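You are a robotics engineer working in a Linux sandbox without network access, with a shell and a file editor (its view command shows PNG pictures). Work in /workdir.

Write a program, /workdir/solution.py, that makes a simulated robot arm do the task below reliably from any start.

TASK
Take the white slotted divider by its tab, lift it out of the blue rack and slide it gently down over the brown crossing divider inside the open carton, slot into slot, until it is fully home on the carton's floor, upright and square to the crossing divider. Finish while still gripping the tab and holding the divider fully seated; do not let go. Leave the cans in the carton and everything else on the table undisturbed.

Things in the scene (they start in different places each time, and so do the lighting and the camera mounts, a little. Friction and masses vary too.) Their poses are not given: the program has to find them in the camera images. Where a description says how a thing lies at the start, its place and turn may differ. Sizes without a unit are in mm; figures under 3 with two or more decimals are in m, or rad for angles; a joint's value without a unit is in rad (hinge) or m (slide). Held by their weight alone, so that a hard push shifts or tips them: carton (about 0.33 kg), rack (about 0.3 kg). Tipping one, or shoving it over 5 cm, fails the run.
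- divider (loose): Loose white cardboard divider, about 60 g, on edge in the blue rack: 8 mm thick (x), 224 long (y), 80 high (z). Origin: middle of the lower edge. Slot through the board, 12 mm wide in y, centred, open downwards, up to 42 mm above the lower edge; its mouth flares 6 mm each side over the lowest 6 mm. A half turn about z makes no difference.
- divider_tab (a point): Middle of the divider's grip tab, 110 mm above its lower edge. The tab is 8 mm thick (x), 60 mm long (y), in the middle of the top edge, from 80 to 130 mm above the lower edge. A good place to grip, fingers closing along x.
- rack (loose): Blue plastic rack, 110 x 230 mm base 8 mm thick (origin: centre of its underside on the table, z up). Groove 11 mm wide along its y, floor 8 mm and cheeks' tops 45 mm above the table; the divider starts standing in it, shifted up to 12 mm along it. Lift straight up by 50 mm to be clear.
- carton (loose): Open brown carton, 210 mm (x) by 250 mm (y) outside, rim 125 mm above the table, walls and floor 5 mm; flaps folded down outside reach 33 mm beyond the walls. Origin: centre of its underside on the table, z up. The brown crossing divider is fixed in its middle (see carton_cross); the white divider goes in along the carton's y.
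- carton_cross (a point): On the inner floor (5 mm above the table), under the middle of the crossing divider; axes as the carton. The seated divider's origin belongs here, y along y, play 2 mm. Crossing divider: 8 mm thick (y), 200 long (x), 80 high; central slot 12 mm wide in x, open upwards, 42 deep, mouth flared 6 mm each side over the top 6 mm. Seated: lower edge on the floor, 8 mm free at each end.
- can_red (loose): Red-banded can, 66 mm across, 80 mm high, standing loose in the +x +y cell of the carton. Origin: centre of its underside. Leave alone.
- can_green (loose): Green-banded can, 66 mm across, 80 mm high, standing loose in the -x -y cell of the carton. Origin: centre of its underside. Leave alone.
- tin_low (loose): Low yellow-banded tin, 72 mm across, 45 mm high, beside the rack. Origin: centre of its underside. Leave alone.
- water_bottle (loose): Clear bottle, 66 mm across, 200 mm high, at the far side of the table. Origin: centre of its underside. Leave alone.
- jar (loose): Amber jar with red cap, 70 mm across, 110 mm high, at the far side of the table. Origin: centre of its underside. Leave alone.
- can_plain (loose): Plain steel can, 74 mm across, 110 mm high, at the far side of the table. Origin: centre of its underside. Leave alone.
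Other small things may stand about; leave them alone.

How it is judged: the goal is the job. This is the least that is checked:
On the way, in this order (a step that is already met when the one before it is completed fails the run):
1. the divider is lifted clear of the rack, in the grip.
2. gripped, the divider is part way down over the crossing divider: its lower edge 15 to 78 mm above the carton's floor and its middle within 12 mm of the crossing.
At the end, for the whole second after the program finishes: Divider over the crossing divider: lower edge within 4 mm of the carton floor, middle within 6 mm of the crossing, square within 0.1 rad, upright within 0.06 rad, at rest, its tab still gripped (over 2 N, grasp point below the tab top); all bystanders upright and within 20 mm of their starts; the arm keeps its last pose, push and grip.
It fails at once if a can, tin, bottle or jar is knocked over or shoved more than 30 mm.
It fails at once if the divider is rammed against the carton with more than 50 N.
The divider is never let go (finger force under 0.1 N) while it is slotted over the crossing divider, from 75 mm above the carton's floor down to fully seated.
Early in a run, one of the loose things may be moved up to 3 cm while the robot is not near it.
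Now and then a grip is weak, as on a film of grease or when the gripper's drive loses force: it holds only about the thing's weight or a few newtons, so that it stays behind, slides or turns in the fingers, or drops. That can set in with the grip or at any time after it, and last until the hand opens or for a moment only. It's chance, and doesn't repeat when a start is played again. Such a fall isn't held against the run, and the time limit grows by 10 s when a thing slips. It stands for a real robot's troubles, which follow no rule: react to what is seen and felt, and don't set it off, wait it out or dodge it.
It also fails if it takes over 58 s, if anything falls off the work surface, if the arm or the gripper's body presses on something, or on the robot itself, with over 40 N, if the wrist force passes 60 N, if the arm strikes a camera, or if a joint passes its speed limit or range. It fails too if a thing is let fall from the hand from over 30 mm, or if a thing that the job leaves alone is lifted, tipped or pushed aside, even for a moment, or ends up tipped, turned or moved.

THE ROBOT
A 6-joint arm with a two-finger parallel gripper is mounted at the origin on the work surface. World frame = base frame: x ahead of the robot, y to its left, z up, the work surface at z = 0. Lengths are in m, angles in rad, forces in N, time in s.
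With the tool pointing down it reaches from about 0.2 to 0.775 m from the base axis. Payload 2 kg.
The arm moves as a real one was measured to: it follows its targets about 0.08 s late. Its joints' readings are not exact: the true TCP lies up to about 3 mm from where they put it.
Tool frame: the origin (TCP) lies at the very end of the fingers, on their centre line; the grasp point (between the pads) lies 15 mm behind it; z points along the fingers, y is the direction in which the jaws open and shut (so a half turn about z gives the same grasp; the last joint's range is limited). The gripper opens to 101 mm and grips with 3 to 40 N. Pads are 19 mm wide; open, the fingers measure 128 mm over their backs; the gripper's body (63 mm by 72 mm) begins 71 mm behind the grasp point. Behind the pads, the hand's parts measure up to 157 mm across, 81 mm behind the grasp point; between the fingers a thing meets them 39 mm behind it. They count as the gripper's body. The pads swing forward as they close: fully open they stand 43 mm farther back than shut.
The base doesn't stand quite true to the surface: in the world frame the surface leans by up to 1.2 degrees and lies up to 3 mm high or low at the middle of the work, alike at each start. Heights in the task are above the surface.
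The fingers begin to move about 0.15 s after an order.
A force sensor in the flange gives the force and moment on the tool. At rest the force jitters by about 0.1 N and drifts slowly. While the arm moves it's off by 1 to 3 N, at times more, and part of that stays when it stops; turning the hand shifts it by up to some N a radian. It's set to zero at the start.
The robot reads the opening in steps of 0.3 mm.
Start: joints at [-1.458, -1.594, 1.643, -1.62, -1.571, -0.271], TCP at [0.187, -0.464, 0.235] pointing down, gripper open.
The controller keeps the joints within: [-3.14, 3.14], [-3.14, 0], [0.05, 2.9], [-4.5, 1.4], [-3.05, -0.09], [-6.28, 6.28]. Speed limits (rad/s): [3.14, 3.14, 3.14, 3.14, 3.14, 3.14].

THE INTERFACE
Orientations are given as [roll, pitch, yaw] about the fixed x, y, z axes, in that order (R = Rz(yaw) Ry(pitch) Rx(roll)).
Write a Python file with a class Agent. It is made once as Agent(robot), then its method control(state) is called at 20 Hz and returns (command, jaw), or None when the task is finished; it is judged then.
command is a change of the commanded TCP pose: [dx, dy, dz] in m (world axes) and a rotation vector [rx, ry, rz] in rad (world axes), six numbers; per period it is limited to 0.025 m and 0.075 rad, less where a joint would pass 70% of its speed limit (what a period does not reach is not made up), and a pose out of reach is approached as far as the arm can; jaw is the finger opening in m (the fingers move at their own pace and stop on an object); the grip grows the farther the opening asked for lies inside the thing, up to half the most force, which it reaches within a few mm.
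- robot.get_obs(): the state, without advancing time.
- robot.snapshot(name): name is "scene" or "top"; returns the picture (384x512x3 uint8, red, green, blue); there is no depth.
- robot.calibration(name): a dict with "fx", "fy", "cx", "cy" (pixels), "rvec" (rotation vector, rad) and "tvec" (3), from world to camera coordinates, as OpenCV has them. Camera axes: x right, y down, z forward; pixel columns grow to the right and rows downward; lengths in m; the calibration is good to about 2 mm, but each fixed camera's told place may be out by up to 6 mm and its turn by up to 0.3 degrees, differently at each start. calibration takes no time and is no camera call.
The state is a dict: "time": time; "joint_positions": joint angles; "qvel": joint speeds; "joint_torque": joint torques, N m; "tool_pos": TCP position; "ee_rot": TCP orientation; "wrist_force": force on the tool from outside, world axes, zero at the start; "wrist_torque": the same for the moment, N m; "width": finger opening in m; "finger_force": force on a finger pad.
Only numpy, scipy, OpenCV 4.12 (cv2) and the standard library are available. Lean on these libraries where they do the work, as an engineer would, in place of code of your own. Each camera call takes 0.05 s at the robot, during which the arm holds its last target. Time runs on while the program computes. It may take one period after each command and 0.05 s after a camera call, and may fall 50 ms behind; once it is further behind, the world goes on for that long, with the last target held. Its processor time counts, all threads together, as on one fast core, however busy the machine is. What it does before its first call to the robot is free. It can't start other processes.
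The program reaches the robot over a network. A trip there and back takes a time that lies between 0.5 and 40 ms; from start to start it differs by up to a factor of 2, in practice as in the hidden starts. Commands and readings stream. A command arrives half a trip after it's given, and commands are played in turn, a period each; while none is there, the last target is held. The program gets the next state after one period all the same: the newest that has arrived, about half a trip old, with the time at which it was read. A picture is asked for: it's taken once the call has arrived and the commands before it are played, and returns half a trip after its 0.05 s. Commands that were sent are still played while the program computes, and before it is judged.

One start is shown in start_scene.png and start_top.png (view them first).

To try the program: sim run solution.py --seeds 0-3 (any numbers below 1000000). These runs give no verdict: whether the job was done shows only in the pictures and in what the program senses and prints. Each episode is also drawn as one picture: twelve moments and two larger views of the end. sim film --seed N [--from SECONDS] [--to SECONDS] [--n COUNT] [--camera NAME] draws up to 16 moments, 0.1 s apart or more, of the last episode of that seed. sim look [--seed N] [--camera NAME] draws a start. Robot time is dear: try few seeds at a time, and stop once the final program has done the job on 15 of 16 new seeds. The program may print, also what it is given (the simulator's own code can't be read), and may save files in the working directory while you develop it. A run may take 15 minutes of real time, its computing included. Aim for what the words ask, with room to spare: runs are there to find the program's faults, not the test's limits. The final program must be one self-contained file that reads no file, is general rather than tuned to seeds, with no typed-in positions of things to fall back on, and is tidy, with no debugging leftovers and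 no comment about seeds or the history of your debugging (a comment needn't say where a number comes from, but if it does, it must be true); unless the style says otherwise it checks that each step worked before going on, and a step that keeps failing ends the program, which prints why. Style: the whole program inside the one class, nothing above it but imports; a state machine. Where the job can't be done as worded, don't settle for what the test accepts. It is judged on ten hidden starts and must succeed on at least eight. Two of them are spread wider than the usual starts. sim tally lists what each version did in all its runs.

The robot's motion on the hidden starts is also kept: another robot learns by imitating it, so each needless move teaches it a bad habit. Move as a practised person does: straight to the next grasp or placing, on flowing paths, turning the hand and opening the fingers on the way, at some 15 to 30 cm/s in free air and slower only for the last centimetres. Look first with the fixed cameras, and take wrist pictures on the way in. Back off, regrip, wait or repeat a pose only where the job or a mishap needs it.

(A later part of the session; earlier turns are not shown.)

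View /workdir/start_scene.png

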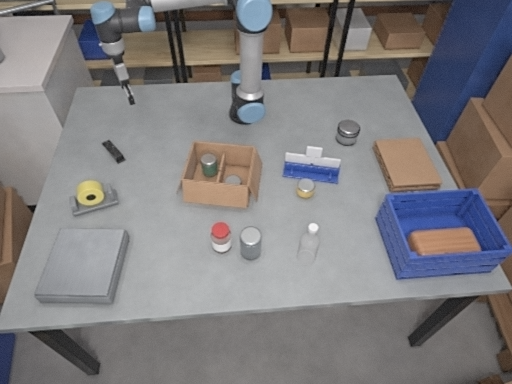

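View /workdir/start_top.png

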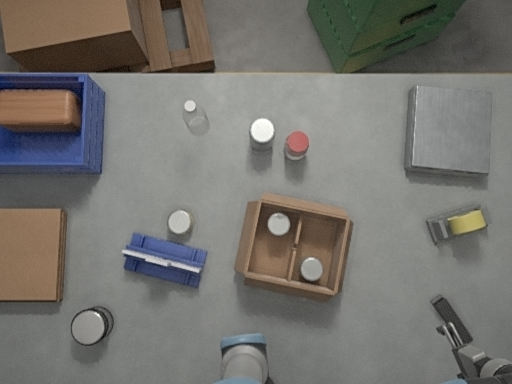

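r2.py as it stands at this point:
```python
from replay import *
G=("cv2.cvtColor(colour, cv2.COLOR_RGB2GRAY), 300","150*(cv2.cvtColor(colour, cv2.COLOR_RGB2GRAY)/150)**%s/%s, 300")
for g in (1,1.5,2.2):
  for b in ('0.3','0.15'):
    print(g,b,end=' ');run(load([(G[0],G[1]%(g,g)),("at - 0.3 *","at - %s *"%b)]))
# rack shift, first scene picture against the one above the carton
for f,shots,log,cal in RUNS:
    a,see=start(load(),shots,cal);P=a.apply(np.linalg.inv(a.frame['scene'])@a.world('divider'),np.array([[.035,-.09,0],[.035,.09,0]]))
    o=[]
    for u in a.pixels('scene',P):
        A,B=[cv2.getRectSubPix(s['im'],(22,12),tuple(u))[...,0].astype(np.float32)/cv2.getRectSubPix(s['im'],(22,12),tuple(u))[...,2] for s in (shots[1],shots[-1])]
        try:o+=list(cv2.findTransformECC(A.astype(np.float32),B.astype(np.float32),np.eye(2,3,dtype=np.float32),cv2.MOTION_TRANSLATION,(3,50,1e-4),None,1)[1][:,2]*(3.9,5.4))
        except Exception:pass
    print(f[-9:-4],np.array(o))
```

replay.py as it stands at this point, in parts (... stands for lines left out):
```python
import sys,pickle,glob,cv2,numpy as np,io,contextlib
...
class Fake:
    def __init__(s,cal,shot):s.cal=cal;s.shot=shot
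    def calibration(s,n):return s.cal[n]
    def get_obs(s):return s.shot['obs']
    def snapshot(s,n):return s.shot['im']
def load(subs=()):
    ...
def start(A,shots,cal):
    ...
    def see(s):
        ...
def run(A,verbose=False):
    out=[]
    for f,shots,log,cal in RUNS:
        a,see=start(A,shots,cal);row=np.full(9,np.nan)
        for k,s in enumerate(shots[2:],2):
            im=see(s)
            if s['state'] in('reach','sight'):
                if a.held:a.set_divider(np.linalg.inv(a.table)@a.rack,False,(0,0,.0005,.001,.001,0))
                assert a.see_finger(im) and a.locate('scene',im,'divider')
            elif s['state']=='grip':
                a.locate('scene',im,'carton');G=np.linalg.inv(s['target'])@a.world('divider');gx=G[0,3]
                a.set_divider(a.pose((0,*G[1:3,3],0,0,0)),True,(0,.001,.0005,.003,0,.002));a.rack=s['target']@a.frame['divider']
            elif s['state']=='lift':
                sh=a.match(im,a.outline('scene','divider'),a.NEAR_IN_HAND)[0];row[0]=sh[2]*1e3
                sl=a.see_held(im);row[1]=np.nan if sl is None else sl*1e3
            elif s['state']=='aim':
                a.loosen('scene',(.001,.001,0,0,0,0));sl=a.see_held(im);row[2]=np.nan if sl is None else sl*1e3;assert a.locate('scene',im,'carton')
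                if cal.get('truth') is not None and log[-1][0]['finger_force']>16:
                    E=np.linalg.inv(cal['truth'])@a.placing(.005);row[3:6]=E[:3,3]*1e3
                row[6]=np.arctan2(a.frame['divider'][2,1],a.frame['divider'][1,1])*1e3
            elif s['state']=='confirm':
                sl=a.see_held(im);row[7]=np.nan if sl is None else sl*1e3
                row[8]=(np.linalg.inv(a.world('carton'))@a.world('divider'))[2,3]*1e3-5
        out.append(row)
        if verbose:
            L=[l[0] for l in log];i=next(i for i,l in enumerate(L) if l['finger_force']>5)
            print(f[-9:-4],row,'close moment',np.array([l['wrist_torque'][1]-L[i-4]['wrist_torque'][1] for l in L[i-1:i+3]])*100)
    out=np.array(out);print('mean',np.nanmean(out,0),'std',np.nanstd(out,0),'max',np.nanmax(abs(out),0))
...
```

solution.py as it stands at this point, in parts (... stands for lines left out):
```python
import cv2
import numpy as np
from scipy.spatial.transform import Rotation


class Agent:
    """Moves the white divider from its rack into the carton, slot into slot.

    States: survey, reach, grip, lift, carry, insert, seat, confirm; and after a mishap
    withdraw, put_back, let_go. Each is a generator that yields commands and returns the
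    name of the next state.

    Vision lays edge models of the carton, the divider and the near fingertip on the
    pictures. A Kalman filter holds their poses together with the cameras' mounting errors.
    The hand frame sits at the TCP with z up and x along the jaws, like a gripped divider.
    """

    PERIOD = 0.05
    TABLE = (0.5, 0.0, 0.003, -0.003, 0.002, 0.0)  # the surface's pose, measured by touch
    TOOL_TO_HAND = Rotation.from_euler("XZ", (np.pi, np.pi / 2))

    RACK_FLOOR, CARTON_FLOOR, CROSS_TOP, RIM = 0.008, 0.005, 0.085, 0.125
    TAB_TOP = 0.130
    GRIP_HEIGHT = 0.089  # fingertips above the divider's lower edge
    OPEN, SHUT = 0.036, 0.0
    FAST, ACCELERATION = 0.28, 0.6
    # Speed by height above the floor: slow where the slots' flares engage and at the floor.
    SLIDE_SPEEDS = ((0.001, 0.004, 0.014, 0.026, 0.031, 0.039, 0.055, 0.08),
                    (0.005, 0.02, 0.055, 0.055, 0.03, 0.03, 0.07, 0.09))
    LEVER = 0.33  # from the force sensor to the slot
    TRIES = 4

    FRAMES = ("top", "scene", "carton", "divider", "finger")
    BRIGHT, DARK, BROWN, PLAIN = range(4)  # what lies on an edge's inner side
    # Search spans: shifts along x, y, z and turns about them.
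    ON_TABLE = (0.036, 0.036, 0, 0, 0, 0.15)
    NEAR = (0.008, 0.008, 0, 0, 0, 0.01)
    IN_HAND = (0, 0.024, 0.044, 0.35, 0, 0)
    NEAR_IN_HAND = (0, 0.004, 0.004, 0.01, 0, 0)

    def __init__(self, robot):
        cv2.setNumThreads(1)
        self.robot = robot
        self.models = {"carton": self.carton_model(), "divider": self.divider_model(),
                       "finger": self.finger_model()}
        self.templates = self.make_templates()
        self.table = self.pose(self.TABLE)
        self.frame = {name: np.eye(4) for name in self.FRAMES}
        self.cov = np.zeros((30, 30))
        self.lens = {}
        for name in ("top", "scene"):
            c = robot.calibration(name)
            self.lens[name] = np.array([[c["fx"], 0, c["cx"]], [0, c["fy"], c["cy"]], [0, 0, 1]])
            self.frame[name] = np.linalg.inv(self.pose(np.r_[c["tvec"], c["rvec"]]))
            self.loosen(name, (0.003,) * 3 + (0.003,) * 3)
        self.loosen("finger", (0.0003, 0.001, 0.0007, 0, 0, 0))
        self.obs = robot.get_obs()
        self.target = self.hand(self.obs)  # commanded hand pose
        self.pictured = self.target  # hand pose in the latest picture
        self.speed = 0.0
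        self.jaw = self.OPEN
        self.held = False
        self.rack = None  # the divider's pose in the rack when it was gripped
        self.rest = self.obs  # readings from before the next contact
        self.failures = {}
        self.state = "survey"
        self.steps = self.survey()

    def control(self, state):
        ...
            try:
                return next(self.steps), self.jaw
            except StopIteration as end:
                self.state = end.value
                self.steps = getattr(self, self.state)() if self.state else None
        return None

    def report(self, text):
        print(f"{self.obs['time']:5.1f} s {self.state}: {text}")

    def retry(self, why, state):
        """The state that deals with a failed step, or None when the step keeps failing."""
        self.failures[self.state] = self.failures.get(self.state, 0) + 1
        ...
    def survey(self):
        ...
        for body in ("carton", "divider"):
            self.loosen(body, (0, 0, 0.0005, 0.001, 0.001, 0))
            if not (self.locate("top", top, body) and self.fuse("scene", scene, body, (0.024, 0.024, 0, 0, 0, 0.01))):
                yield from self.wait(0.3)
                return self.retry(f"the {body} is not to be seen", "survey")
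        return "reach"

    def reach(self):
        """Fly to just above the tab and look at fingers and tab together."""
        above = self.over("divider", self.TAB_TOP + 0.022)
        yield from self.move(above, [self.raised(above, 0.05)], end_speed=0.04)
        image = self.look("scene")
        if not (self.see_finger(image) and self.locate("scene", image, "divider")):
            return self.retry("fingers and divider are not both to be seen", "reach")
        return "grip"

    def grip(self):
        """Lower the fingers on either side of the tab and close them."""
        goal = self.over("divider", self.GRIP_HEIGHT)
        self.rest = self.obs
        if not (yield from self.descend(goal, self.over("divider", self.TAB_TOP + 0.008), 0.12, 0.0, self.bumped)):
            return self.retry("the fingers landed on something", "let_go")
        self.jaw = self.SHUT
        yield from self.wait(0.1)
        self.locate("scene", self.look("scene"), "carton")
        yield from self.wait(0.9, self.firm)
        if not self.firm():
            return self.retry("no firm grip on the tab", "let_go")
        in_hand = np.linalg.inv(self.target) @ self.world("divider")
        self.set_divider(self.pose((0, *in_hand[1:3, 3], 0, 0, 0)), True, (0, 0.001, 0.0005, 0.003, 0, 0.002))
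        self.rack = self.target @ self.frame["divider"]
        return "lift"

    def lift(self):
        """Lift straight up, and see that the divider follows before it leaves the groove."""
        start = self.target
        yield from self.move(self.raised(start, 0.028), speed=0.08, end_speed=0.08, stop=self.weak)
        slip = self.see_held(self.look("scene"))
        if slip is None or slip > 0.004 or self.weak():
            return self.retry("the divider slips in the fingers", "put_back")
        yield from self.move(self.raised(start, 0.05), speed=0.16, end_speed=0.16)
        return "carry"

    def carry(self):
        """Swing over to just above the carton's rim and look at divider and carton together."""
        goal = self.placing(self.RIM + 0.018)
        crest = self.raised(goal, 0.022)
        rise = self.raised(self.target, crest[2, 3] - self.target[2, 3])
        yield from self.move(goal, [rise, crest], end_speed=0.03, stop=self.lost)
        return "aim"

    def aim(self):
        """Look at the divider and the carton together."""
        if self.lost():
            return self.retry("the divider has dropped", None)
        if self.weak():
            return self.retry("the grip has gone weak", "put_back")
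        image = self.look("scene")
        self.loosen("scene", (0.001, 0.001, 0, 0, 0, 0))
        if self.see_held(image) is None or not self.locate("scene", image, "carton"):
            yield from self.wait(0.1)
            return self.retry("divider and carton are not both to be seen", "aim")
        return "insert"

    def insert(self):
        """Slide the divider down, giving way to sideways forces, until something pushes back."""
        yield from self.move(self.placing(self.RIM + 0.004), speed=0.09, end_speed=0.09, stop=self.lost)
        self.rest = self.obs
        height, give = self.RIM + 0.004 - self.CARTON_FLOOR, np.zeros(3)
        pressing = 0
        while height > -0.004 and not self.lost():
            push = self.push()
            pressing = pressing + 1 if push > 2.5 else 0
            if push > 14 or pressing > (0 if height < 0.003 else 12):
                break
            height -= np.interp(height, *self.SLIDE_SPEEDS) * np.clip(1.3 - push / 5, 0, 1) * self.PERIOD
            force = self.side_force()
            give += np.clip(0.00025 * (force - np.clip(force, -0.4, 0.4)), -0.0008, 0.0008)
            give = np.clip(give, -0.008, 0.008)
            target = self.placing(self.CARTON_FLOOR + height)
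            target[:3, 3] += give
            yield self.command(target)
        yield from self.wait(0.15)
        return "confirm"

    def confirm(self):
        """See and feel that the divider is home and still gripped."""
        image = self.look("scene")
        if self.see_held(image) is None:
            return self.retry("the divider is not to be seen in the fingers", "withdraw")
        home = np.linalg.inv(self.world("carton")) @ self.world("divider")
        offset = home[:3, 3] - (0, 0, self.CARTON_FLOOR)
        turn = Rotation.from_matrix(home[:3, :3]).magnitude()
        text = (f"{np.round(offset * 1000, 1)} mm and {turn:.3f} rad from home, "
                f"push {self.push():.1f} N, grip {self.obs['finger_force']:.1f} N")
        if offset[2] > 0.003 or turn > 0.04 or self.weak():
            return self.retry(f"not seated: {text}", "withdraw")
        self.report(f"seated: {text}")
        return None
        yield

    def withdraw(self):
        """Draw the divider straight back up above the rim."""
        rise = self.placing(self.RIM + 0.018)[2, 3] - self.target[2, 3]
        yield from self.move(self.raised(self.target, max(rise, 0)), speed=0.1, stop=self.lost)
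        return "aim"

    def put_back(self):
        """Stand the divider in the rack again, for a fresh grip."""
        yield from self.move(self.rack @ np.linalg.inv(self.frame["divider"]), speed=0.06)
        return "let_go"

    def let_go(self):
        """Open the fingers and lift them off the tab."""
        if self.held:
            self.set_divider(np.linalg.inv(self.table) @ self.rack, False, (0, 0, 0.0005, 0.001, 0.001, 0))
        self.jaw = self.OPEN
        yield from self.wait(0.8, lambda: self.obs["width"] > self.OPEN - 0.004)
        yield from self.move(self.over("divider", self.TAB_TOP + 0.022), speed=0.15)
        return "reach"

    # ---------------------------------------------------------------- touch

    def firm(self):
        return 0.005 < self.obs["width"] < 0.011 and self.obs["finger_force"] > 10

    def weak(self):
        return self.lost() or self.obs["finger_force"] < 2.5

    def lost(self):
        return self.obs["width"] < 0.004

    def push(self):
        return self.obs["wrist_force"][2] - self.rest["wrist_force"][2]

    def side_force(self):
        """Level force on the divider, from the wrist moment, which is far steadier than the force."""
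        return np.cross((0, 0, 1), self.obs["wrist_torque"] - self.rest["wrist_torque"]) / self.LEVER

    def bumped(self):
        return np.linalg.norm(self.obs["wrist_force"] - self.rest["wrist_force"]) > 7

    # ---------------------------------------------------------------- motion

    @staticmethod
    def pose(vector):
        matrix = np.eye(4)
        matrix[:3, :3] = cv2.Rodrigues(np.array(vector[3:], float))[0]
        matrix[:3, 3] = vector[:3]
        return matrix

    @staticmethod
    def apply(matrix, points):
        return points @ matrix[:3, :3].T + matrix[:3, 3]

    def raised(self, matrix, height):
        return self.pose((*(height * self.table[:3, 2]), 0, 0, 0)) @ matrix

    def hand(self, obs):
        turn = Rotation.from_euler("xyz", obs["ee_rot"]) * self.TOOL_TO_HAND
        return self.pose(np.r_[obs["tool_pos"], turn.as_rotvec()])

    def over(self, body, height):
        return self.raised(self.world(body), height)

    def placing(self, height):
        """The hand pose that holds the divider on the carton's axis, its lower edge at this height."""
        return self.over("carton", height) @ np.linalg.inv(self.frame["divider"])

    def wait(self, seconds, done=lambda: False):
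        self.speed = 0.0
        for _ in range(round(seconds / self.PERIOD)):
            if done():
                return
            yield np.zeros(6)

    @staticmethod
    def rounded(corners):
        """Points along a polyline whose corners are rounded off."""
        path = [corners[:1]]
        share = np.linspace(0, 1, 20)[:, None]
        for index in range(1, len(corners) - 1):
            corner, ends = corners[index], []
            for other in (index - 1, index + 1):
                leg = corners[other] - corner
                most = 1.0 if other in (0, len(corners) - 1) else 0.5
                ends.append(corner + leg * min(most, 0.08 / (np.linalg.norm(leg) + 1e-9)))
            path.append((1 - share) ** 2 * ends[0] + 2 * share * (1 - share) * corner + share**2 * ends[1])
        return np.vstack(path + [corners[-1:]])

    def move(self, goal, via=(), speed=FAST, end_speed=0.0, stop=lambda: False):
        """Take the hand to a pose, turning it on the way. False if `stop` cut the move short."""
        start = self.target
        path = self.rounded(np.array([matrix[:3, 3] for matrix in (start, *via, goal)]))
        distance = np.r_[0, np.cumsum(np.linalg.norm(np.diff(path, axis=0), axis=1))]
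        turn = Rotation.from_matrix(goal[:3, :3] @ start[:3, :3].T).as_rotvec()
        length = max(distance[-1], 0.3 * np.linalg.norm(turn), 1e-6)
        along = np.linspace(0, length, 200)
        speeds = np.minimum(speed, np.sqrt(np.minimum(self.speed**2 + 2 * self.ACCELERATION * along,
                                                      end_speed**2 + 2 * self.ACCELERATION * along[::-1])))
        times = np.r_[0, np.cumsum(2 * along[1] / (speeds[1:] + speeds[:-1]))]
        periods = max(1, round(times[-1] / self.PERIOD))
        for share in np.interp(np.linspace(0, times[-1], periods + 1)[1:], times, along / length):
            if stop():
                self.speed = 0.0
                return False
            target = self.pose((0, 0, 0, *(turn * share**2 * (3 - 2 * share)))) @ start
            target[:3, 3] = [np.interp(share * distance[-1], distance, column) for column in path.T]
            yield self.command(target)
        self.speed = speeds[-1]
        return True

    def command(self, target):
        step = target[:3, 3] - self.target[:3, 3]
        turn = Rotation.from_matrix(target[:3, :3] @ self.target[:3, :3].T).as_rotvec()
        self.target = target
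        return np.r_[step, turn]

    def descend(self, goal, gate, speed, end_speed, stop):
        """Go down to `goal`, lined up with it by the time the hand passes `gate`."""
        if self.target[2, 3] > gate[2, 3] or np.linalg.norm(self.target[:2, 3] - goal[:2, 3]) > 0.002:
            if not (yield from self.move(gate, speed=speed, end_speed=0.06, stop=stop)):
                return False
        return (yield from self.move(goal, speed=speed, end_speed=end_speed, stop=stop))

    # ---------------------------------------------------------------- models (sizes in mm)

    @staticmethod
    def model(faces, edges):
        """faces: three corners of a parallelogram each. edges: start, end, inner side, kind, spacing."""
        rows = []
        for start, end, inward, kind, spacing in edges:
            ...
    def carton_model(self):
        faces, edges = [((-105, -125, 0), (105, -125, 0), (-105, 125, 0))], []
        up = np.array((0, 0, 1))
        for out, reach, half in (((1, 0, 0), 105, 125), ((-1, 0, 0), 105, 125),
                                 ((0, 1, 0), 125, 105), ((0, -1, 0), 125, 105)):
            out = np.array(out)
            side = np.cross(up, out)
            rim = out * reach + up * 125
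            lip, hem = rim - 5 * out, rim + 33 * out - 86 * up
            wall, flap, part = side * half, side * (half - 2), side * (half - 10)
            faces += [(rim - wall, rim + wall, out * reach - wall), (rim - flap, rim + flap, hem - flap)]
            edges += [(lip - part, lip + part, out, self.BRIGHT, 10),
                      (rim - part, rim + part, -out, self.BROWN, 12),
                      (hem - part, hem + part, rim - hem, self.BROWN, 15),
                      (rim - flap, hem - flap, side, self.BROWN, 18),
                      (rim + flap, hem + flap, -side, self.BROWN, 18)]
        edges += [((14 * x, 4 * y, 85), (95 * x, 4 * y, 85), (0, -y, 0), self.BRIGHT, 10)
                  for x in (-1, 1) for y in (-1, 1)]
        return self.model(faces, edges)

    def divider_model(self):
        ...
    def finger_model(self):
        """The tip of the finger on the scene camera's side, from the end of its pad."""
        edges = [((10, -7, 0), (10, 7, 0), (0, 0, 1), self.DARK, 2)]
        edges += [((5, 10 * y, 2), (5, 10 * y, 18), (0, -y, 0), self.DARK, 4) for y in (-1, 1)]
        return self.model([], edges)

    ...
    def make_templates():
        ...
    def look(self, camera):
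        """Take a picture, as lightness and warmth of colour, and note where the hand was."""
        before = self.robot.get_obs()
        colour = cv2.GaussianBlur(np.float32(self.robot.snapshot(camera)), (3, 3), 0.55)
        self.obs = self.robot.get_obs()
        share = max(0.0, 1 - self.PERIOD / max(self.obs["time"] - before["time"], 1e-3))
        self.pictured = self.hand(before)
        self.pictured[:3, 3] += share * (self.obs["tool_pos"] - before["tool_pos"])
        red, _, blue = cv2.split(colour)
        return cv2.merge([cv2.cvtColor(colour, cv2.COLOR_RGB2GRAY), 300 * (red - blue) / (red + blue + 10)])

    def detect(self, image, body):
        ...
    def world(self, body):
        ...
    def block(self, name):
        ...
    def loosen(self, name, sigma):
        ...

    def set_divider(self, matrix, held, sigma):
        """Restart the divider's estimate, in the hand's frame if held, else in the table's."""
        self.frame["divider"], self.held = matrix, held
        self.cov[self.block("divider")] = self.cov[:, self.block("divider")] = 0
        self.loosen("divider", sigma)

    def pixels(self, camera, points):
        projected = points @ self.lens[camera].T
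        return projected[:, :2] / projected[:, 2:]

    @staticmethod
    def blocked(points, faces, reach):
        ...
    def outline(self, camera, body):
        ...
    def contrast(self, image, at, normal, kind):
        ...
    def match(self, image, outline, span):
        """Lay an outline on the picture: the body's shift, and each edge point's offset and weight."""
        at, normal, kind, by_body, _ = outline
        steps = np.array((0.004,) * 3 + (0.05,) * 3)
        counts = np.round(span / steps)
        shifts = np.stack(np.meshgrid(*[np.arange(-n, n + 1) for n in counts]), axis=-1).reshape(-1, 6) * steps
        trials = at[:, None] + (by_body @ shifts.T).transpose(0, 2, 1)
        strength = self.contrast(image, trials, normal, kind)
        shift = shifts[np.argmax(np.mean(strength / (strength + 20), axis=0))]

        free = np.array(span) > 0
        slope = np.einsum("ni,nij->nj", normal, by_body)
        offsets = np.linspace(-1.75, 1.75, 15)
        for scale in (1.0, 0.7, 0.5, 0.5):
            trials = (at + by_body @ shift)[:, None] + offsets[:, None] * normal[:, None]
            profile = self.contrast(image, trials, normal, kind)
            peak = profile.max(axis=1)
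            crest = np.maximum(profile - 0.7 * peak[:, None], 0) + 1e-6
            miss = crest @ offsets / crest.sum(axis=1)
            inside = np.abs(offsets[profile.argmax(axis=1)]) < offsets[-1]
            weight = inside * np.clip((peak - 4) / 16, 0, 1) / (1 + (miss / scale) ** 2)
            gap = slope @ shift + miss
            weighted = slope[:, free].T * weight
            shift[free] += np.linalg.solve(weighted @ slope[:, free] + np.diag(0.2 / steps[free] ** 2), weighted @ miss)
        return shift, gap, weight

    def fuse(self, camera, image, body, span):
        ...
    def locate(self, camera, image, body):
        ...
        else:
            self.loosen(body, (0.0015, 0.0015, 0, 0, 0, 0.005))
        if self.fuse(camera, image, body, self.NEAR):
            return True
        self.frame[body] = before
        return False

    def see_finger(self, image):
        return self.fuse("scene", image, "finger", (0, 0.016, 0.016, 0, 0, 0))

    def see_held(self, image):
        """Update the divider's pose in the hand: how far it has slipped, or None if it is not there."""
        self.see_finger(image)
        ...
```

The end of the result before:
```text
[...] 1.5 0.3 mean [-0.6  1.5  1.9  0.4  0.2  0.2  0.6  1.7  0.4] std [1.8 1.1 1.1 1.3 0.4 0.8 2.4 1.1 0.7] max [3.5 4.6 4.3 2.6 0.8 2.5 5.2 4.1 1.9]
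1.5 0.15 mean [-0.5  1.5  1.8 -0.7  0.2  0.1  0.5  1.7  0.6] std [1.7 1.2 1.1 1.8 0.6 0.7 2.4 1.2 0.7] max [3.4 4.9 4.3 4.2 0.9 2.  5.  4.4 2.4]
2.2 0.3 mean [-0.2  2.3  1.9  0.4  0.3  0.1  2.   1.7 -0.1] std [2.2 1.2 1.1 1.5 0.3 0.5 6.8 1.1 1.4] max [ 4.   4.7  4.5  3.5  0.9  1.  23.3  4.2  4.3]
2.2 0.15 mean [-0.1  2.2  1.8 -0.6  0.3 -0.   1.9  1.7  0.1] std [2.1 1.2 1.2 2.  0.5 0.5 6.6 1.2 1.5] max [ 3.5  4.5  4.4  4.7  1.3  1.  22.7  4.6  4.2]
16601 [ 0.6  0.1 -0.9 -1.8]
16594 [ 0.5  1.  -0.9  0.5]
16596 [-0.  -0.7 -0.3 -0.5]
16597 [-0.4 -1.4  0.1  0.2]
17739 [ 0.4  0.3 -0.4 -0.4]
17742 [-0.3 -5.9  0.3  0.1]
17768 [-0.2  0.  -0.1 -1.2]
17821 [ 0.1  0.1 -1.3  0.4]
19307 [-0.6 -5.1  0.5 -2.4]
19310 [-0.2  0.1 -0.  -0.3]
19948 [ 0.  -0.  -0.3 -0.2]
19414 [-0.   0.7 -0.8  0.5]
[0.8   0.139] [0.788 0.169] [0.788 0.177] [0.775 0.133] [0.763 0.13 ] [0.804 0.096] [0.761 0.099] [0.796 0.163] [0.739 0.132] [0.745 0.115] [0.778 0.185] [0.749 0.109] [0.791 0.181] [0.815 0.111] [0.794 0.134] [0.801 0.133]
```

```bash
cd /workdir; cat > r3.py <<'E'
from replay import *
G=("cv2.cvtColor(colour, cv2.COLOR_RGB2GRAY), 300","150*(cv2.cvtColor(colour, cv2.COLOR_RGB2GRAY)/150)**%s/%s, 300")
for name,subs in (('g.5',[(G[0],G[1]%(.5,.5))]),('crest.4',[("0.7 * peak","0.4 * peak")]),('blur',[("(3, 3), 0.55","(5, 5), 0.8")]),('noblur',[("(3, 3), 0.55","(3, 3), 0.3")]),
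   ('fingerz',[("0.001, 0.0007, 0","0.001, 0.0015, 0")]),('tip9',[("(10, -7, 0), (10, 7, 0)","(9, -7, 0), (9, 7, 0)")]),('narrow',[("(10, -7, 0), (10, 7, 0), (0, 0, 1), self.DARK, 2","(10, -4, 0), (10, 4, 0), (0, 0, 1), self.DARK, 1.3")]),
   ('nohem',[("(hem - part, hem + part, rim - hem, self.BROWN, 15),","")]),('hem',[("33 * out - 86","34 * out - 87")])):
    print(name,end=' ');run(load(subs))
ims=[]
for f,shots,log,cal in RUNS:
    for s in (shots[2],shots[4]):
        F=s['fits'][0];c=np.round(F[3].mean(0));S=12
        im=cv2.resize(cv2.getRectSubPix(s['im'],(25,25),tuple(c))[...,::-1],None,fx=S,fy=S,interpolation=cv2.INTER_CUBIC)
        for p,w in zip(F[3],F[4]):cv2.circle(im,tuple(((p-c+12.5)*S).astype(int)),2,(0,255*w,255*(1-w)),-1)
        cv2.putText(im,f[-9:-4],(5,25),0,.8,(0,255,255),2);ims.append(im)
cv2.imwrite('z.png',np.vstack([np.hstack(ims[i:i+6]) for i in range(0,24,6)]))
E
python3 r3.py
```

View /workdir/z.png

```text
g.5 mean [-1.7  1.7  1.4  0.6  0.1  0.4  0.   1.8 -0.1] std [1.6 0.9 0.6 1.7 0.7 0.9 2.1 1.2 0.7] max [4.  3.5 2.5 4.5 1.2 3.  4.2 4.5 2. ]
crest.4 mean [-1.1  1.4  1.4  0.1  0.1  0.1  0.4  1.7  0.2] std [1.8 0.9 0.6 1.3 0.6 0.3 2.2 1.2 0.4] max [3.9 3.  3.1 2.  1.1 0.6 6.  4.3 0.8]
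blur mean [-1.1  1.4  1.4 -0.1  0.3  0.1 -0.3  1.7  0.1] std [2.  0.9 0.5 1.8 0.5 0.3 2.  1.2 0.4] max [4.  3.  2.6 3.4 1.1 0.7 4.  4.2 0.7]
noblur mean [-1.1  1.6  1.5  0.5  0.   0.1  1.6  1.8  0. ] std [1.5 1.1 0.8 1.  0.7 0.3 5.5 1.2 0.6] max [ 3.4  4.4  4.   1.9  1.1  0.5 18.9  4.5  1.3]
fingerz mean [-1.2  1.4  1.3  0.1  0.1  0.1  0.3  1.8  0.1] std [1.7 0.8 0.5 1.2 0.5 0.3 2.1 1.2 0.3] max [3.8 3.1 2.5 1.8 0.8 0.5 5.  4.2 0.8]
tip9 mean [-0.   1.4  1.4 -0.1  0.1 -0.1  0.3  1.8  0.4] std [1.8 0.8 0.4 1.2 0.6 0.3 2.2 1.2 0.4] max [3.3 3.2 2.5 1.9 0.9 0.6 5.3 4.4 1. ]
narrow mean [-1.1  1.4  1.6  0.4 -0.   0.4  0.2  1.7 -0.1] std [1.7 0.8 0.9 1.6 0.5 1.  2.1 1.3 0.9] max [3.7 3.  4.1 3.7 0.8 3.4 4.7 4.4 2.9]
nohem mean [-0.7  1.3  1.2 -0.7  0.1  0.   0.1  1.6  0.3] std [1.7 0.7 0.5 0.8 0.7 0.3 2.  1.1 0.3] max [3.2 2.6 2.5 1.9 1.2 0.5 4.6 4.1 0.8]
hem mean [-1.   1.3  1.3  0.3  0.1 -0.   0.3  1.7  0.3] std [1.7 0.7 0.5 1.1 0.7 0.3 2.  1.2 0.4] max [3.5 2.8 2.5 2.  1.  0.6 4.8 4.2 1. ]
```

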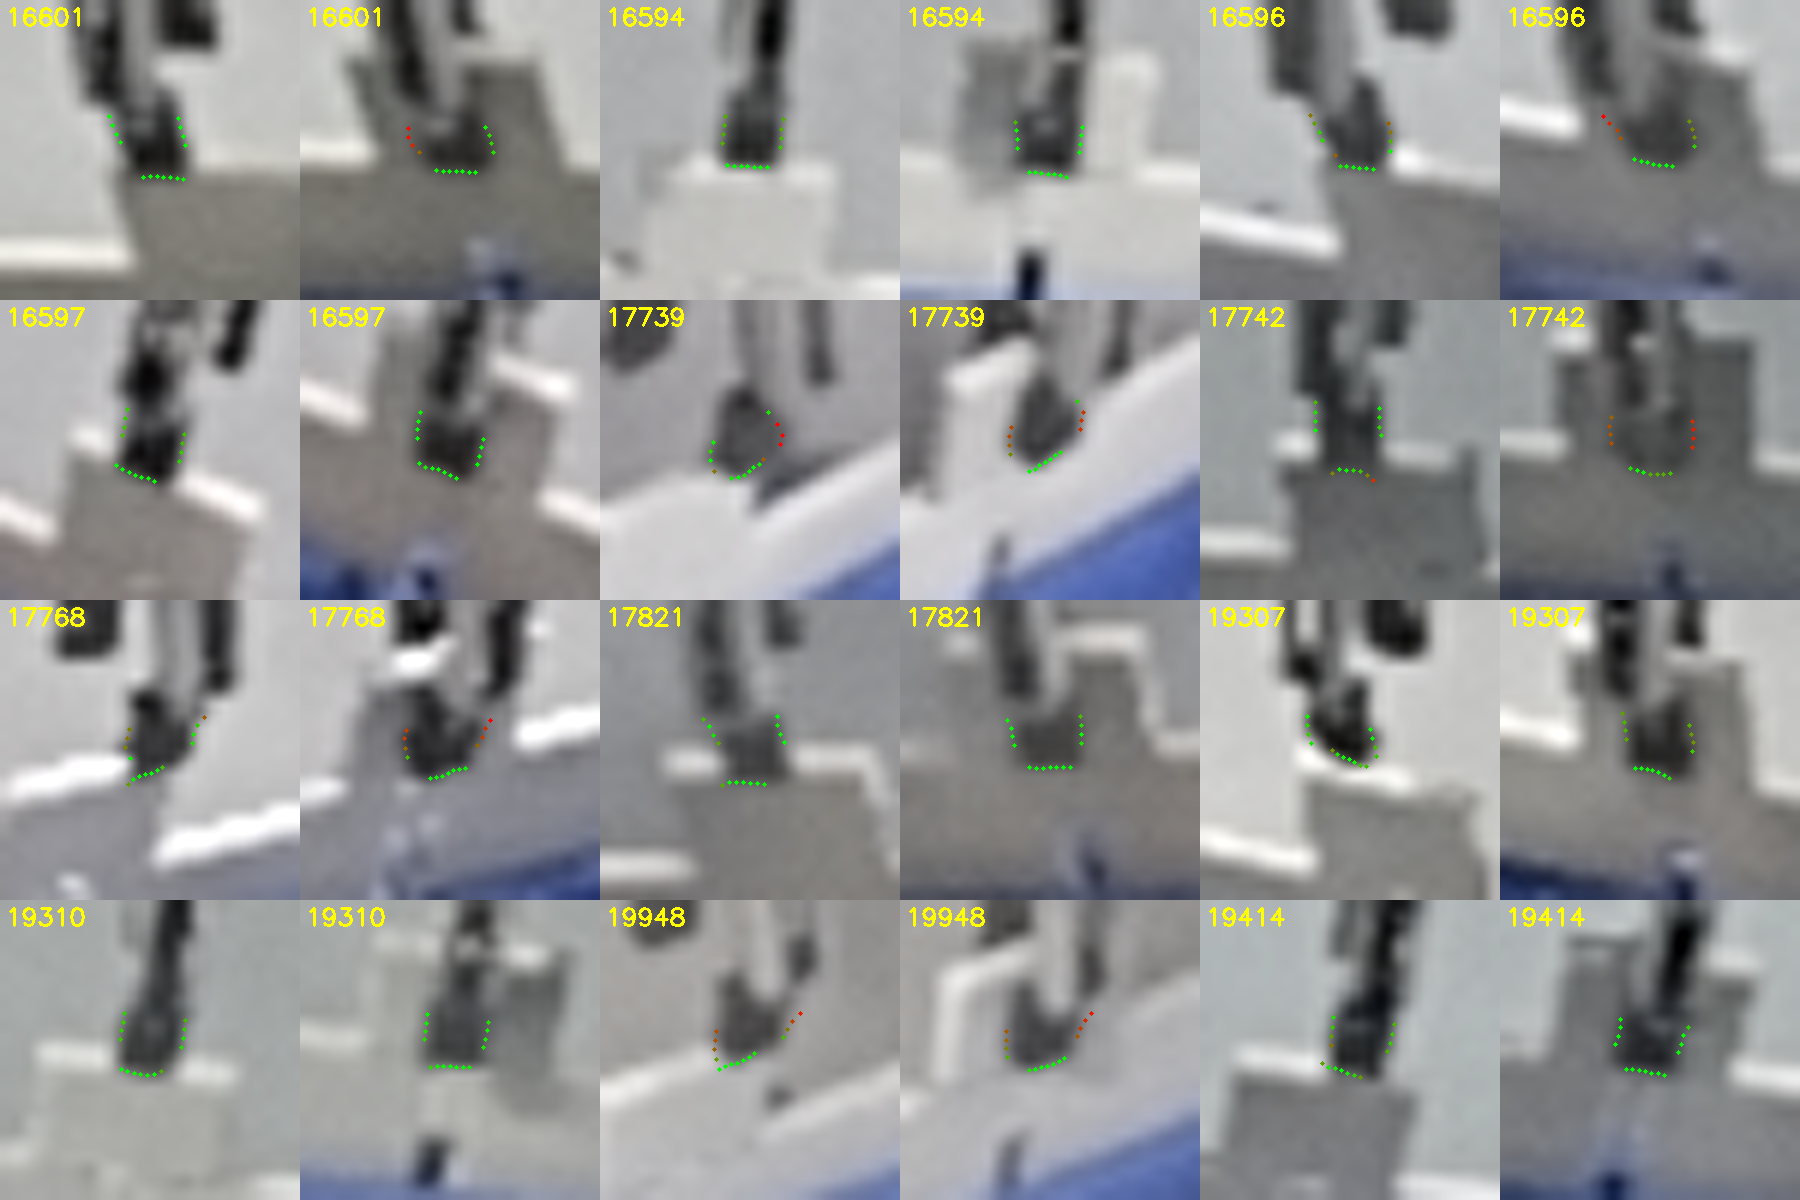

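```bash
cd /workdir; python3 - <<'E'
s=open('solution.py').read()
def between(a,b,new):
    global s
    i=s.index(a);j=s.index(b,i);s=s[:i]+new+s[j:]
def rep(a,b):
    global s
    assert a in s,a
    s=s.replace(a,b)
between('    States: survey','    Vision lays','''    States: survey, reach, sight, grip, lift, carry, aim, insert, confirm; and after a mishap
    deepen, withdraw, put_back, let_go, recover. Each yields its commands, if it has any, and
    returns the name of the next state.

''')
between('    RACK_FLOOR, CARTON','    FRAMES =','''    RACK_FLOOR, RACK_TOP, CARTON_FLOOR, RIM = 0.008, 0.045, 0.005, 0.125
    TAB_TOP = 0.130
    GRIP_HEIGHT = 0.089  # fingertips above the divider's lower edge
    DEEPEST, SHALLOWEST = 0.083, 0.106  # the same, as far as it may slip
    HOVER = RIM + 0.018  # lower edge, on arrival over the carton
    CREST = RIM + 0.040  # lower edge, on the way
    OPEN, EASED, SHUT = 0.036, 0.0065, 0.0
    FAST, ACCELERATION = 0.28, 0.6
    # Speed by height above the floor: slow where the slots' flares engage and at the floor.
    SLIDE_SPEEDS = ((-0.006, -0.002, 0.001, 0.004, 0.014, 0.026, 0.031, 0.039, 0.055, 0.08),
                    (0.02, 0.005, 0.005, 0.022, 0.06, 0.06, 0.035, 0.035, 0.075, 0.10))
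    LEVER = 0.33  # from the force sensor to the slot
    TRIES = 4

''')
between('    ON_TABLE =','    def __init__','''    ON_TABLE = (0.036, 0.036, 0, 0, 0, 0.15)
    NEAR = (0.008, 0.008, 0, 0, 0, 0.01)
    IN_HAND = (0, 0.016, 0.04, 0.21, 0, 0)
    NEAR_IN_HAND = (0, 0.004, 0.004, 0.01, 0, 0)

''')
between('        self.rest = self.obs  #','    def report','''        self.slotted = False  # the divider has been guided onto the crossing divider
        self.zero = self.wrench()
        self.failures = {}
        self.state = "survey"
        self.steps = self.run()

    def control(self, state):
        self.obs = state
        command = next(self.steps, None)
        return None if command is None else (command, self.jaw)

    def run(self):
        while self.state is not None:
            outcome = getattr(self, self.state)()
            self.state = (yield from outcome) if inspect.isgenerator(outcome) else outcome

''')
s="import inspect\n\n"+s
between('    def reach(self):','    # ---------------------------------------------------------------- motion','''    def reach(self):
        """Fly to just above the tab."""
        goal = self.over("divider", self.TAB_TOP + 0.04)
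        away = np.linalg.norm(goal[:2, 3] - self.target[:2, 3])
        via = [self.raised(goal, min(0.04, away / 4))]
        if self.target[2, 3] < goal[2, 3]:
            via.insert(0, self.raised(self.target, via[0][2, 3] - self.target[2, 3]))
        yield from self.move(goal, via, end_speed=0.04)
        return "sight"

    def sight(self):
        """Look at the fingers and the divider together."""
        image = self.look("scene")
        if self.see_finger(image, 0.016) and self.locate("scene", image, "divider"):
            return "grip"
        return self.retry("the fingers and the divider are not both to be seen", "reach")

    def grip(self):
        """Lower the fingers on either side of the tab and close them."""
        goal, gate = self.over("divider", self.GRIP_HEIGHT), self.over("divider", self.TAB_TOP + 0.015)
        self.zero = self.wrench()
        via = [gate] if self.target[2, 3] > gate[2, 3] else []
        if not (yield from self.move(goal, via, speed=0.14, stop=self.bumped)):
            return self.retry("the fingers landed on something", "reach")
        self.jaw = self.SHUT
        yield from self.wait(0.1)
        self.locate("scene", self.look("scene"), "carton")
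        yield from self.wait(0.9, self.firm)
        if not self.firm():
            return self.retry("no firm grip on the tab", "let_go")
        in_hand = np.linalg.inv(self.target) @ self.world("divider")
        self.set_divider(self.pose((0, *in_hand[1:3, 3], 0, 0, 0)), True, (0, 0.001, 0.0005, 0.003, 0, 0.002))
        if np.linalg.norm(self.target[:2, 3] - self.world("carton")[:2, 3]) < 0.03:
            return "insert" if self.slotted else "withdraw"
        self.rack = self.target @ self.frame["divider"]
        return "lift"

    def lift(self):
        """Lift straight up, and see that the divider follows before it leaves the groove."""
        start = self.target
        yield from self.move(self.raised(start, 0.032), speed=0.09, end_speed=0.07, stop=lambda: not self.firm())
        slip = self.see_held(self.look("scene"))
        if slip is None or slip > 0.005 or not self.firm():
            return self.retry("the grip does not hold", "recover" if self.lost() else "put_back")
        yield from self.move(self.raised(start, 0.05), speed=0.15, end_speed=0.15)
        return "carry"

    def carry(self):
        """Swing over to just above the carton's rim."""
        arrived = yield from self.swing(self.placing(self.HOVER), 0.04)
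        if self.lost():
            return self.retry("the divider has dropped", "recover")
        if not arrived:
            self.see_held(self.look("scene"))
            return self.retry("the divider brushed against something", "carry")
        return "aim"

    def aim(self):
        """Look at the divider and the carton together."""
        image = self.look("scene")
        self.loosen("scene", (0.001, 0.001, 0, 0, 0, 0))
        seen = self.see_held(image) is not None and self.locate("scene", image, "carton")
        if self.lost():
            return self.retry("the divider has dropped", "recover")
        if not seen:
            return self.retry("the divider and the carton are not both to be seen", "aim")
        if self.weak() or self.grip_height() < self.DEEPEST:
            return self.retry("this grip will not do to seat the divider", "put_back")
        yield from self.move(self.placing(self.RIM + 0.004), speed=0.1, end_speed=0.1, stop=self.lost)
        return "insert"

    def insert(self):
        """Slide the divider down, giving way to sideways forces, until something pushes back."""
        start, give, pressing = self.target, np.zeros(3), 0
        top = height = start[2, 3] - self.placing(self.CARTON_FLOOR)[2, 3]
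        lowest = self.GRIP_HEIGHT - self.grip_height() - 0.003
        self.zero = self.wrench()
        while height > lowest:
            if self.lost():
                return self.retry("the divider has dropped", "recover")
            self.slotted |= height < 0.05
            pressing = pressing + 1 if self.push() > 2.5 else 0
            if self.push() > 12 or pressing > (0 if height < 0.003 else 12):
                break
            if height > 0.003:  # follow the sensor's drift
                drift = np.repeat((0.08, 0.003), 3)
                self.zero += np.clip(self.wrench() - self.zero, -drift, drift)
            height -= np.interp(height, *self.SLIDE_SPEEDS) * np.clip(1.3 - self.push() / 5, 0, 1) * self.PERIOD
            force = self.side_force()
            give += np.clip(0.00025 * (force - np.clip(force, -0.4, 0.4)), -0.0008, 0.0008)
            give = np.clip(give, -0.008, 0.008)
            target = self.raised(start, height - top)
            target[:3, 3] += give
            yield self.command(target)
        yield from self.wait(0.15)
        for _ in range(20):
            if self.push() < 12:
                break
            yield self.command(self.raised(self.target, 0.0001))
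        return "confirm"

    def confirm(self):
        """See and feel that the divider is home and still gripped."""
        slip = self.see_held(self.look("scene"), with_finger=False)
        if self.lost():
            return self.retry("the divider has dropped", "recover")
        if slip is None:
            return self.retry("the divider is not to be seen in the fingers", "withdraw")
        home = np.linalg.inv(self.world("carton")) @ self.world("divider")
        offset = home[:3, 3] - (0, 0, self.CARTON_FLOOR)
        turn = Rotation.from_matrix(home[:3, :3]).magnitude()
        text = (f"{np.round(offset * 1000, 1)} mm and {turn:.3f} rad from home, "
                f"push {self.push():.1f} N, grip {self.obs['finger_force']:.1f} N")
        if offset[2] > 0.003 or turn > 0.04 or self.weak():
            return self.retry(f"not seated and gripped: {text}", "withdraw")
        if self.grip_height() > self.SHALLOWEST:
            return self.retry("the fingers have slid up the tab", "deepen")
        self.report(f"seated: {text}")
        return None

    def deepen(self):
        """Ease the grip on the seated divider and slide the fingers back down the tab."""
        self.jaw = self.EASED
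        yield from self.wait(0.3)
        start = self.target
        yield from self.move(self.raised(start, self.GRIP_HEIGHT + 0.005 - self.grip_height()),
                             speed=0.015, stop=lambda: self.push() > 30)
        self.frame["divider"][2, 3] += start[2, 3] - self.target[2, 3]
        self.jaw = self.SHUT
        yield from self.wait(0.4)
        return "confirm"

    def withdraw(self):
        """Draw the divider straight back up above the rim."""
        rise = self.placing(self.HOVER)[2, 3] - self.target[2, 3]
        yield from self.move(self.raised(self.target, max(rise, 0)), speed=0.12, stop=self.lost)
        return "aim"

    def put_back(self):
        """Stand the divider in the rack again, for a fresh grip."""
        aside = (0, 0.0012, -0.0012, 0)[self.failures.get("put_back", 0) % 4]
        goal = self.rack @ self.pose((aside, 0, 0.001, 0, 0, 0)) @ np.linalg.inv(self.frame["divider"])
        groove = self.RACK_TOP - self.RACK_FLOOR
        if np.linalg.norm(goal[:2, 3] - self.target[:2, 3]) > 0.03:
            yield from self.swing(self.raised(goal, groove + 0.008), 0.03)
        elif self.target[2, 3] - goal[2, 3] > groove - 0.004 and aside:
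            yield from self.move(self.raised(goal, groove + 0.005), speed=0.05)
        self.zero = self.wrench()
        yield from self.move(goal, speed=0.04, stop=lambda: self.bumped() or self.lost())
        if self.lost():
            return self.retry("the divider has dropped", "recover")
        if self.target[2, 3] - goal[2, 3] > groove - 0.012:
            yield from self.move(self.raised(self.target, 0.01), speed=0.05)
            return self.retry("the divider missed the rack's groove", "put_back")
        self.stand_divider(self.rack)
        return "let_go"

    def let_go(self):
        """Open the fingers around the standing divider."""
        self.jaw = self.OPEN
        yield from self.wait(0.8, lambda: self.obs["width"] > self.OPEN - 0.001)
        return "reach" if "grip" in self.failures else "sight"

    def recover(self):
        """Look for the dropped divider where it can be gripped again: in the rack or in the carton."""
        self.jaw = self.OPEN
        yield from self.wait(0.5)
        image = self.look("scene")
        for place in (self.rack, self.over("carton", self.CARTON_FLOOR)):
            self.stand_divider(place)
            if self.match(image, self.outline("scene", "divider"), self.NEAR)[2].mean() > 0.42:
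                return "reach"
        return self.retry("the divider stands neither in the rack nor in the carton", "recover")

    # ---------------------------------------------------------------- touch

    def firm(self):
        return 0.005 < self.obs["width"] < 0.011 and self.obs["finger_force"] > 10

    def weak(self):
        return self.obs["finger_force"] < 2.3

    def lost(self):
        return self.obs["width"] < 0.004

    def grip_height(self):
        return -np.dot(self.frame["divider"][:3, 2], self.frame["divider"][:3, 3])

    def wrench(self):
        return np.r_[self.obs["wrist_force"], self.obs["wrist_torque"]]

    def push(self):
        return (self.wrench() - self.zero)[2]

    def side_force(self):
        """Level force on the divider, from the wrist moment, which is far steadier than the force."""
        return np.cross((0, 0, 1), (self.wrench() - self.zero)[3:]) / self.LEVER

    def bumped(self, limit=7):
        return np.linalg.norm((self.wrench() - self.zero)[:3]) > limit

''')
between('    def descend(','    # ---------------------------------------------------------------- models','''    def swing(self, goal, end_speed):
        """Carry the divider up, across and down to a hand pose."""
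        crest = self.placing(self.CREST)[2, 3]
        self.zero = self.wrench()
        via = [self.raised(end, max(crest - end[2, 3], 0)) for end in (self.target, goal)]
        return (yield from self.move(goal, via, end_speed=end_speed, stop=lambda: self.lost() or self.bumped(12)))

''')
rep('rim + 33 * out - 86 * up','rim + 33.5 * out - 87 * up')
rep('rim - hem, self.BROWN, 15)','rim - hem, self.BROWN, 20)')
rep('((10, -7, 0), (10, 7, 0)','((9.5, -7, 0), (9.5, 7, 0)')
rep('''    def pixels(''','''    def stand_divider(self, place):
        self.set_divider(np.linalg.inv(self.table) @ place, False, (0.002, 0.002, 0.0005, 0.001, 0.001, 0.01))

    def pixels(''')
rep('(0.05,) * 3)','(0.03, 0.03, 0.05))')
rep('''        trials = at[:, None] + (by_body @ shifts.T).transpose(0, 2, 1)''','''        shifts[:, 1] += 0.1 * shifts[:, 3]  # a held divider turns about its tab
        trials = np.float32(at[:, None]) + (np.float32(by_body) @ np.float32(shifts.T)).transpose(0, 2, 1)''')
i=s.index('    def see_finger(')
s=s[:i]+'''    def see_finger(self, image, span):
        return self.fuse("scene", image, "finger", (0, span, span, 0, 0, 0))

    def see_held(self, image, with_finger=True):
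        """Update the divider's pose in the hand: how far it has slipped, or None if it is not there."""
        if with_finger:
            self.see_finger(image, 0.008)
        before = self.frame["divider"]
        outline = self.outline("scene", "divider")
        (near, _, near_weight), (far, _, far_weight) = (self.match(image, outline, span)
                                                        for span in (self.NEAR_IN_HAND, self.IN_HAND))
        shift = far if far_weight.mean() > near_weight.mean() + 0.06 else near
        slip = max(0.6 * abs(shift[1]), abs(shift[2]), 0.12 * abs(shift[3]))
        if slip > 0.0035:
            self.set_divider(before @ self.pose(shift), True, (0, 0.01, 0.01, 0.1, 0, 0.002))
        else:
            self.loosen("divider", (0, 0.001, 0.0002, 0.003, 0, 0))
        if self.fuse("scene", image, "divider", self.NEAR_IN_HAND):
            return slip
        self.frame["divider"] = before
        return None
'''
open('solution.py','w').write(s)
r=open('replay.py').read().replace("a.see_finger(im)","a.see_finger(im,.016)").replace("sl=a.see_held(im);row[7]","sl=a.see_held(im,False);row[7]")
open('replay.py','w').write(r)
E
python3 replay.py; cat > r4.py <<'E'
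# offline stress: wrong priors (nudged things, slipped divider) and absent divider
from replay import *
import copy
A=load();rng=np.random.default_rng(0);bad={};Q=[];n=0
def snap(a):return copy.deepcopy((a.frame,a.cov,a.held))
def back(a,s):a.frame,a.cov,a.held=copy.deepcopy(s)
for f,shots,log,cal in RUNS:
    a,see=start(A,shots,cal)
    for s in shots[2:]:
        im=see(s);st=s['state']
        def trial(body,fn,gen,tag):
            S=snap(a);fn();ref=a.world(body);R=snap(a)
            for k in range(12):
                back(a,S);d=gen();a.frame[body]=a.frame[body]@np.linalg.inv(d);ok=fn()
                E=np.linalg.inv(ref)@a.world(body);e=max(np.abs(E[:3,3]).max(),.1*np.abs(cv2.Rodrigues(E[:3,:3])[0]).max())
                bad.setdefault(tag,[]).append(e*1e3)
                if e>.004:print(f[-9:-4],tag,ok,d[:3,3]*1e3,cv2.Rodrigues(d[:3,:3])[0].T*1e3,E[:3,3]*1e3)
            back(a,R)
        def nudge():t=rng.uniform(0,6.3);r=rng.uniform(.005,.032);return a.pose((r*np.cos(t),r*np.sin(t),0,0,0,rng.uniform(-.15,.15)))
        def slip():return a.pose((0,rng.uniform(-.004,.004),.1-rng.uniform(0,.035),0,0,0))@a.pose((0,0,0,rng.uniform(-.2,.2),0,0))@a.pose((0,0,-.1,0,0,0))
        if st in('reach','sight'):
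            if a.held:a.stand_divider(a.rack)
            a.see_finger(im,.016);trial('divider',lambda:a.locate('scene',im,'divider'),nudge,'div')
            q=a.match(im,a.outline('scene','divider'),a.NEAR)[2].mean()
        elif st=='grip':
            trial('carton',lambda:a.locate('scene',im,'carton'),nudge,'car');G=np.linalg.inv(s['target'])@a.world('divider')
            a.set_divider(a.pose((0,*G[1:3,3],0,0,0)),True,(0,.001,.0005,.003,0,.002));a.rack=s['target']@a.frame['divider']
        elif st in('lift','aim','confirm'):
            if st=='lift':a.see_held(im)
            else:trial('divider',lambda:a.see_held(im,st=='aim'),slip,st)
            if st=='aim':a.locate('scene',im,'carton')
            S=snap(a);o=[]
            for p in (a.rack,a.over('carton',.005)):
                a.stand_divider(p);o.append(a.match(im,a.outline('scene','divider'),a.NEAR)[2].mean())
            back(a,S)
            if st=='lift':row=[q,o[1]]
            elif st=='aim':row+=o
            else:Q.append(row+o)
for k,v in bad.items():print(k,len(v),np.percentile(v,[50,90,99,100]))
print('in rack, empty carton, empty rack, empty carton, empty rack, in carton');print(np.array(Q)*100)
E
python3 r4.py
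```

```text
liftres slipL slipA ex ey ez roll slipC zC
16601 [ 2.   1.7  1.3 -0.8  0.6  0.1 -1.4  1.5 -0. ] close moment [ 0.6 24.8 -7.5 -0.8]
16594 [-3.1  2.4  1.4  1.2 -0.7  0.2 -1.7  1.5 -0.1] close moment [ -1.9 168.1   0.4  -1.7]
16596 [ 2.7  2.6  0.7  1.1 -0.2 -0.  -0.9  0.7  0.1] close moment [ -0.5  39.2  -9.  -10.1]
16597 [ 0.7  0.7  1.7 -1.6 -0.9 -0.  -0.5  1.1  0.1] close moment [ 0.5 -0.5  1.7  3.8]
17739 [-2.7  1.5  1.7  0.6 -0.6  0.5  2.3  0.9 -0.4] close moment [  0.1 -19.3  -4.   -0.4]
17742 [-0.9  0.5  1.6  0.9  0.9  0.1 -0.8  1.1 -0. ] close moment [-2.3 -4.8 -6.2 -1.5]
17768 [-0.7  0.9  1.3  0.3  0.4 -0.3  2.1  0.7  0.3] close moment [  0.4 -10.6  -5.8   2.2]
17821 [ 0.6  1.2  1.1  nan  nan  nan -2.2  4.2  0.3] close moment [ 0.8  2.3 -0.1  1.8]
19307 [-1.7  1.1  1.1 -0.9  0.3 -0.6  1.5  0.6  0.7] close moment [-0.6 15.7 -0.6  0.4]
19310 [-2.   1.3  1.2 -1.8  0.  -0.1 -1.9  2.7  0.1] close moment [ 0.8  7.4 -5.   2.4]
19948 [ 0.4  2.   1.7  0.2  0.9 -0.3  1.8  0.8  0.4] close moment [  2.1 -16.   -1.8   1.1]
19414 [-0.3  0.3  2.6  nan  nan  nan  5.2  3.8 -0. ] close moment [12.3  8.2 -4.   0.9]
mean [-0.4  1.3  1.5 -0.1  0.1 -0.   0.3  1.6  0.1] std [1.7 0.7 0.4 1.1 0.6 0.3 2.2 1.2 0.3] max [3.1 2.6 2.6 1.8 0.9 0.6 5.2 4.2 0.7]
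div 156 [0.1 0.2 0.3 0.3]
car 156 [0.1 0.3 0.5 0.5]
aim 144 [0.9 1.3 1.6 1.8]
confirm 144 [0.8 1.2 1.7 2.5]
in rack, empty carton, empty rack, empty carton, empty rack, in carton
[[59.9 16.2 18.3 18.7 16.9 60.2]
 [64.8 18.5 24.  22.5 23.3 56.7]
 [67.2  4.6 17.4  6.8 11.1 70.1]
 [79.3 13.7 21.9 21.2 21.4 61.9]
 [55.8 14.3 39.  15.1 39.7 70.1]
 [74.4  8.6 23.9 16.3 23.7 64.2]
 [60.4 10.7 15.8 27.9 15.7 75.8]
 [69.2 10.  21.2 15.9 20.9 65.7]
 [69.8 11.9 19.1 14.3 17.2 71.8]
 [66.9 15.7 22.7 17.7 21.5 58.2]
 [69.2 13.5 15.2 19.6 15.1 73.9]
 [61.  17.8 20.  18.2 18.1 63.6]]
```

```bash
cd /workdir; python3 - <<'E'
s=open('solution.py').read()
def rep(a,b):
    global s
    assert a in s,a
    s=s.replace(a,b)
rep('> 0.42:','> 0.46:')
rep('return "reach" if "grip" in self.failures else "sight"','return "sight"')
rep('''        via = [gate] if self.target[2, 3] > gate[2, 3] else []
''','''        via = [gate] if self.target[2, 3] > gate[2, 3] else []
        if not via and np.linalg.norm(goal[:2, 3] - self.target[:2, 3]) > 0.012:
            return self.retry("the tab is not between the fingers", "reach")
''')
open('solution.py','w').write(s)
E
cat > faulttail.py <<'E'
Dev=Agent
class Agent(Dev):
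    n=0;fired=False;fake=False
    def wrap(s,st):
        if s.fake and st['width']>.02:s.fake=False
        return dict(st,finger_force=1.) if s.fake else st
    def look(s,c):
        r=super().look(c);s.obs=s.wrap(s.obs);return r
    def control(s,st):
        z=st['tool_pos'][2]
        if not s.fired:
            if FAULT=='liftdrop' and s.state=='lift' and z>.135:s.fired=True;s.n=4
            if FAULT=='insdrop' and s.state=='insert' and z<.125:s.fired=True;s.n=4
            if FAULT=='highdrop' and s.state=='insert' and z<.185:s.fired=True;s.n=4
            if FAULT=='weak' and s.state=='carry' and z>.25:s.fired=s.fake=True
            if FAULT=='shallow':
                s.GRIP_HEIGHT=.112
                if s.state=='lift':s.fired=True;s.GRIP_HEIGHT=.089
        o=super().control(s.wrap(st))
        if s.n>0 and o is not None:s.n-=1;return o[0],.012
        return o
E
i=20; for f in liftdrop insdrop highdrop weak shallow; do (cat solution.py devtail.py faulttail.py; echo "FAULT='$f'") > fault.py; echo == $f; sim run fault.py --seeds $i | grep -v drawn; i=$((i+1)); done; sim tally | tail -7
```

```text
== liftdrop
seed 20: ran (14.46 s, 0.13 s of it while the program computed)
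  peaks (forces smoothed over 0.04 s; joint_speed as a share of its limit): {'wrist_N': 9.65, 'joint_speed': 0.25}
  printed:
      5.5 s carry: the divider has dropped
     13.2 s confirm: seated: [0.4 0.1 0.6] mm and 0.002 rad from home, push 9.1 N, grip 19.8 N
    log 29127
1 run
== insdrop
seed 21: ran (10.81 s, 0.14 s of it while the program computed)
  peaks (forces smoothed over 0.04 s; joint_speed as a share of its limit): {'wrist_N': 29.06, 'joint_speed': 0.36}
  printed:
      9.5 s confirm: seated: [0.7 0.8 0.5] mm and 0.007 rad from home, push 10.9 N, grip 16.3 N
    log 30366
1 run
== highdrop
seed 22: ran (12.16 s, 0.13 s of it while the program computed)
  peaks (forces smoothed over 0.04 s; joint_speed as a share of its limit): {'wrist_N': 6.06, 'joint_speed': 0.32}
  printed:
      8.3 s insert: the divider has dropped
     10.9 s confirm: seated: [-2.2  1.   0.1] mm and 0.006 rad from home, push 0.5 N, grip 14.6 N
    log 31409
1 run
== weak
seed 23: ran (17.15 s, 0.12 s of it while the program computed)
  peaks (forces smoothed over 0.04 s; joint_speed as a share of its limit): {'wrist_N': 5.21, 'joint_speed': 0.44}
  printed:
      5.8 s aim: this grip will not do to seat the divider
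     15.8 s confirm: seated: [ 0.  -0.4 -0.3] mm and 0.001 rad from home, push 5.5 N, grip 17.8 N
    log 32602
1 run
== shallow
seed 24: ran (13.65 s, 0.13 s of it while the program computed)
  peaks (forces smoothed over 0.04 s; joint_speed as a share of its limit): {'wrist_N': 38.12, 'joint_speed': 0.38}
  printed:
      9.9 s confirm: the fingers have slid up the tab
     10.8 s confirm: the fingers have slid up the tab
     11.6 s confirm: the fingers have slid up the tab
     12.3 s confirm: giving up, the fingers have slid up the tab
    log 1443
1 run
version 5, dev.py: 12 runs, on seeds 3-14; peak wrist force 9 N, highest fall 0 mm, largest shift of a thing to be left alone 3 mm
version 6, fault.py: 1 runs, on seeds 20; peak wrist force 10 N, highest fall 41 mm, largest shift of a thing to be left alone 1 mm
version 7, fault.py: 1 runs, on seeds 21; peak wrist force 29 N, highest fall 10 mm, largest shift of a thing to be left alone 0 mm
version 8, fault.py: 1 runs, on seeds 22; peak wrist force 6 N, highest fall 41 mm, largest shift of a thing to be left alone 0 mm
version 9, fault.py: 1 runs, on seeds 23; peak wrist force 5 N, highest fall 0 mm, largest shift of a thing to be left alone 0 mm
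version 10, fault.py: 1 runs, on seeds 24; peak wrist force 38 N, highest fall 0 mm, largest shift of a thing to be left alone 0 mm
The program as it stands hasn't run.
```

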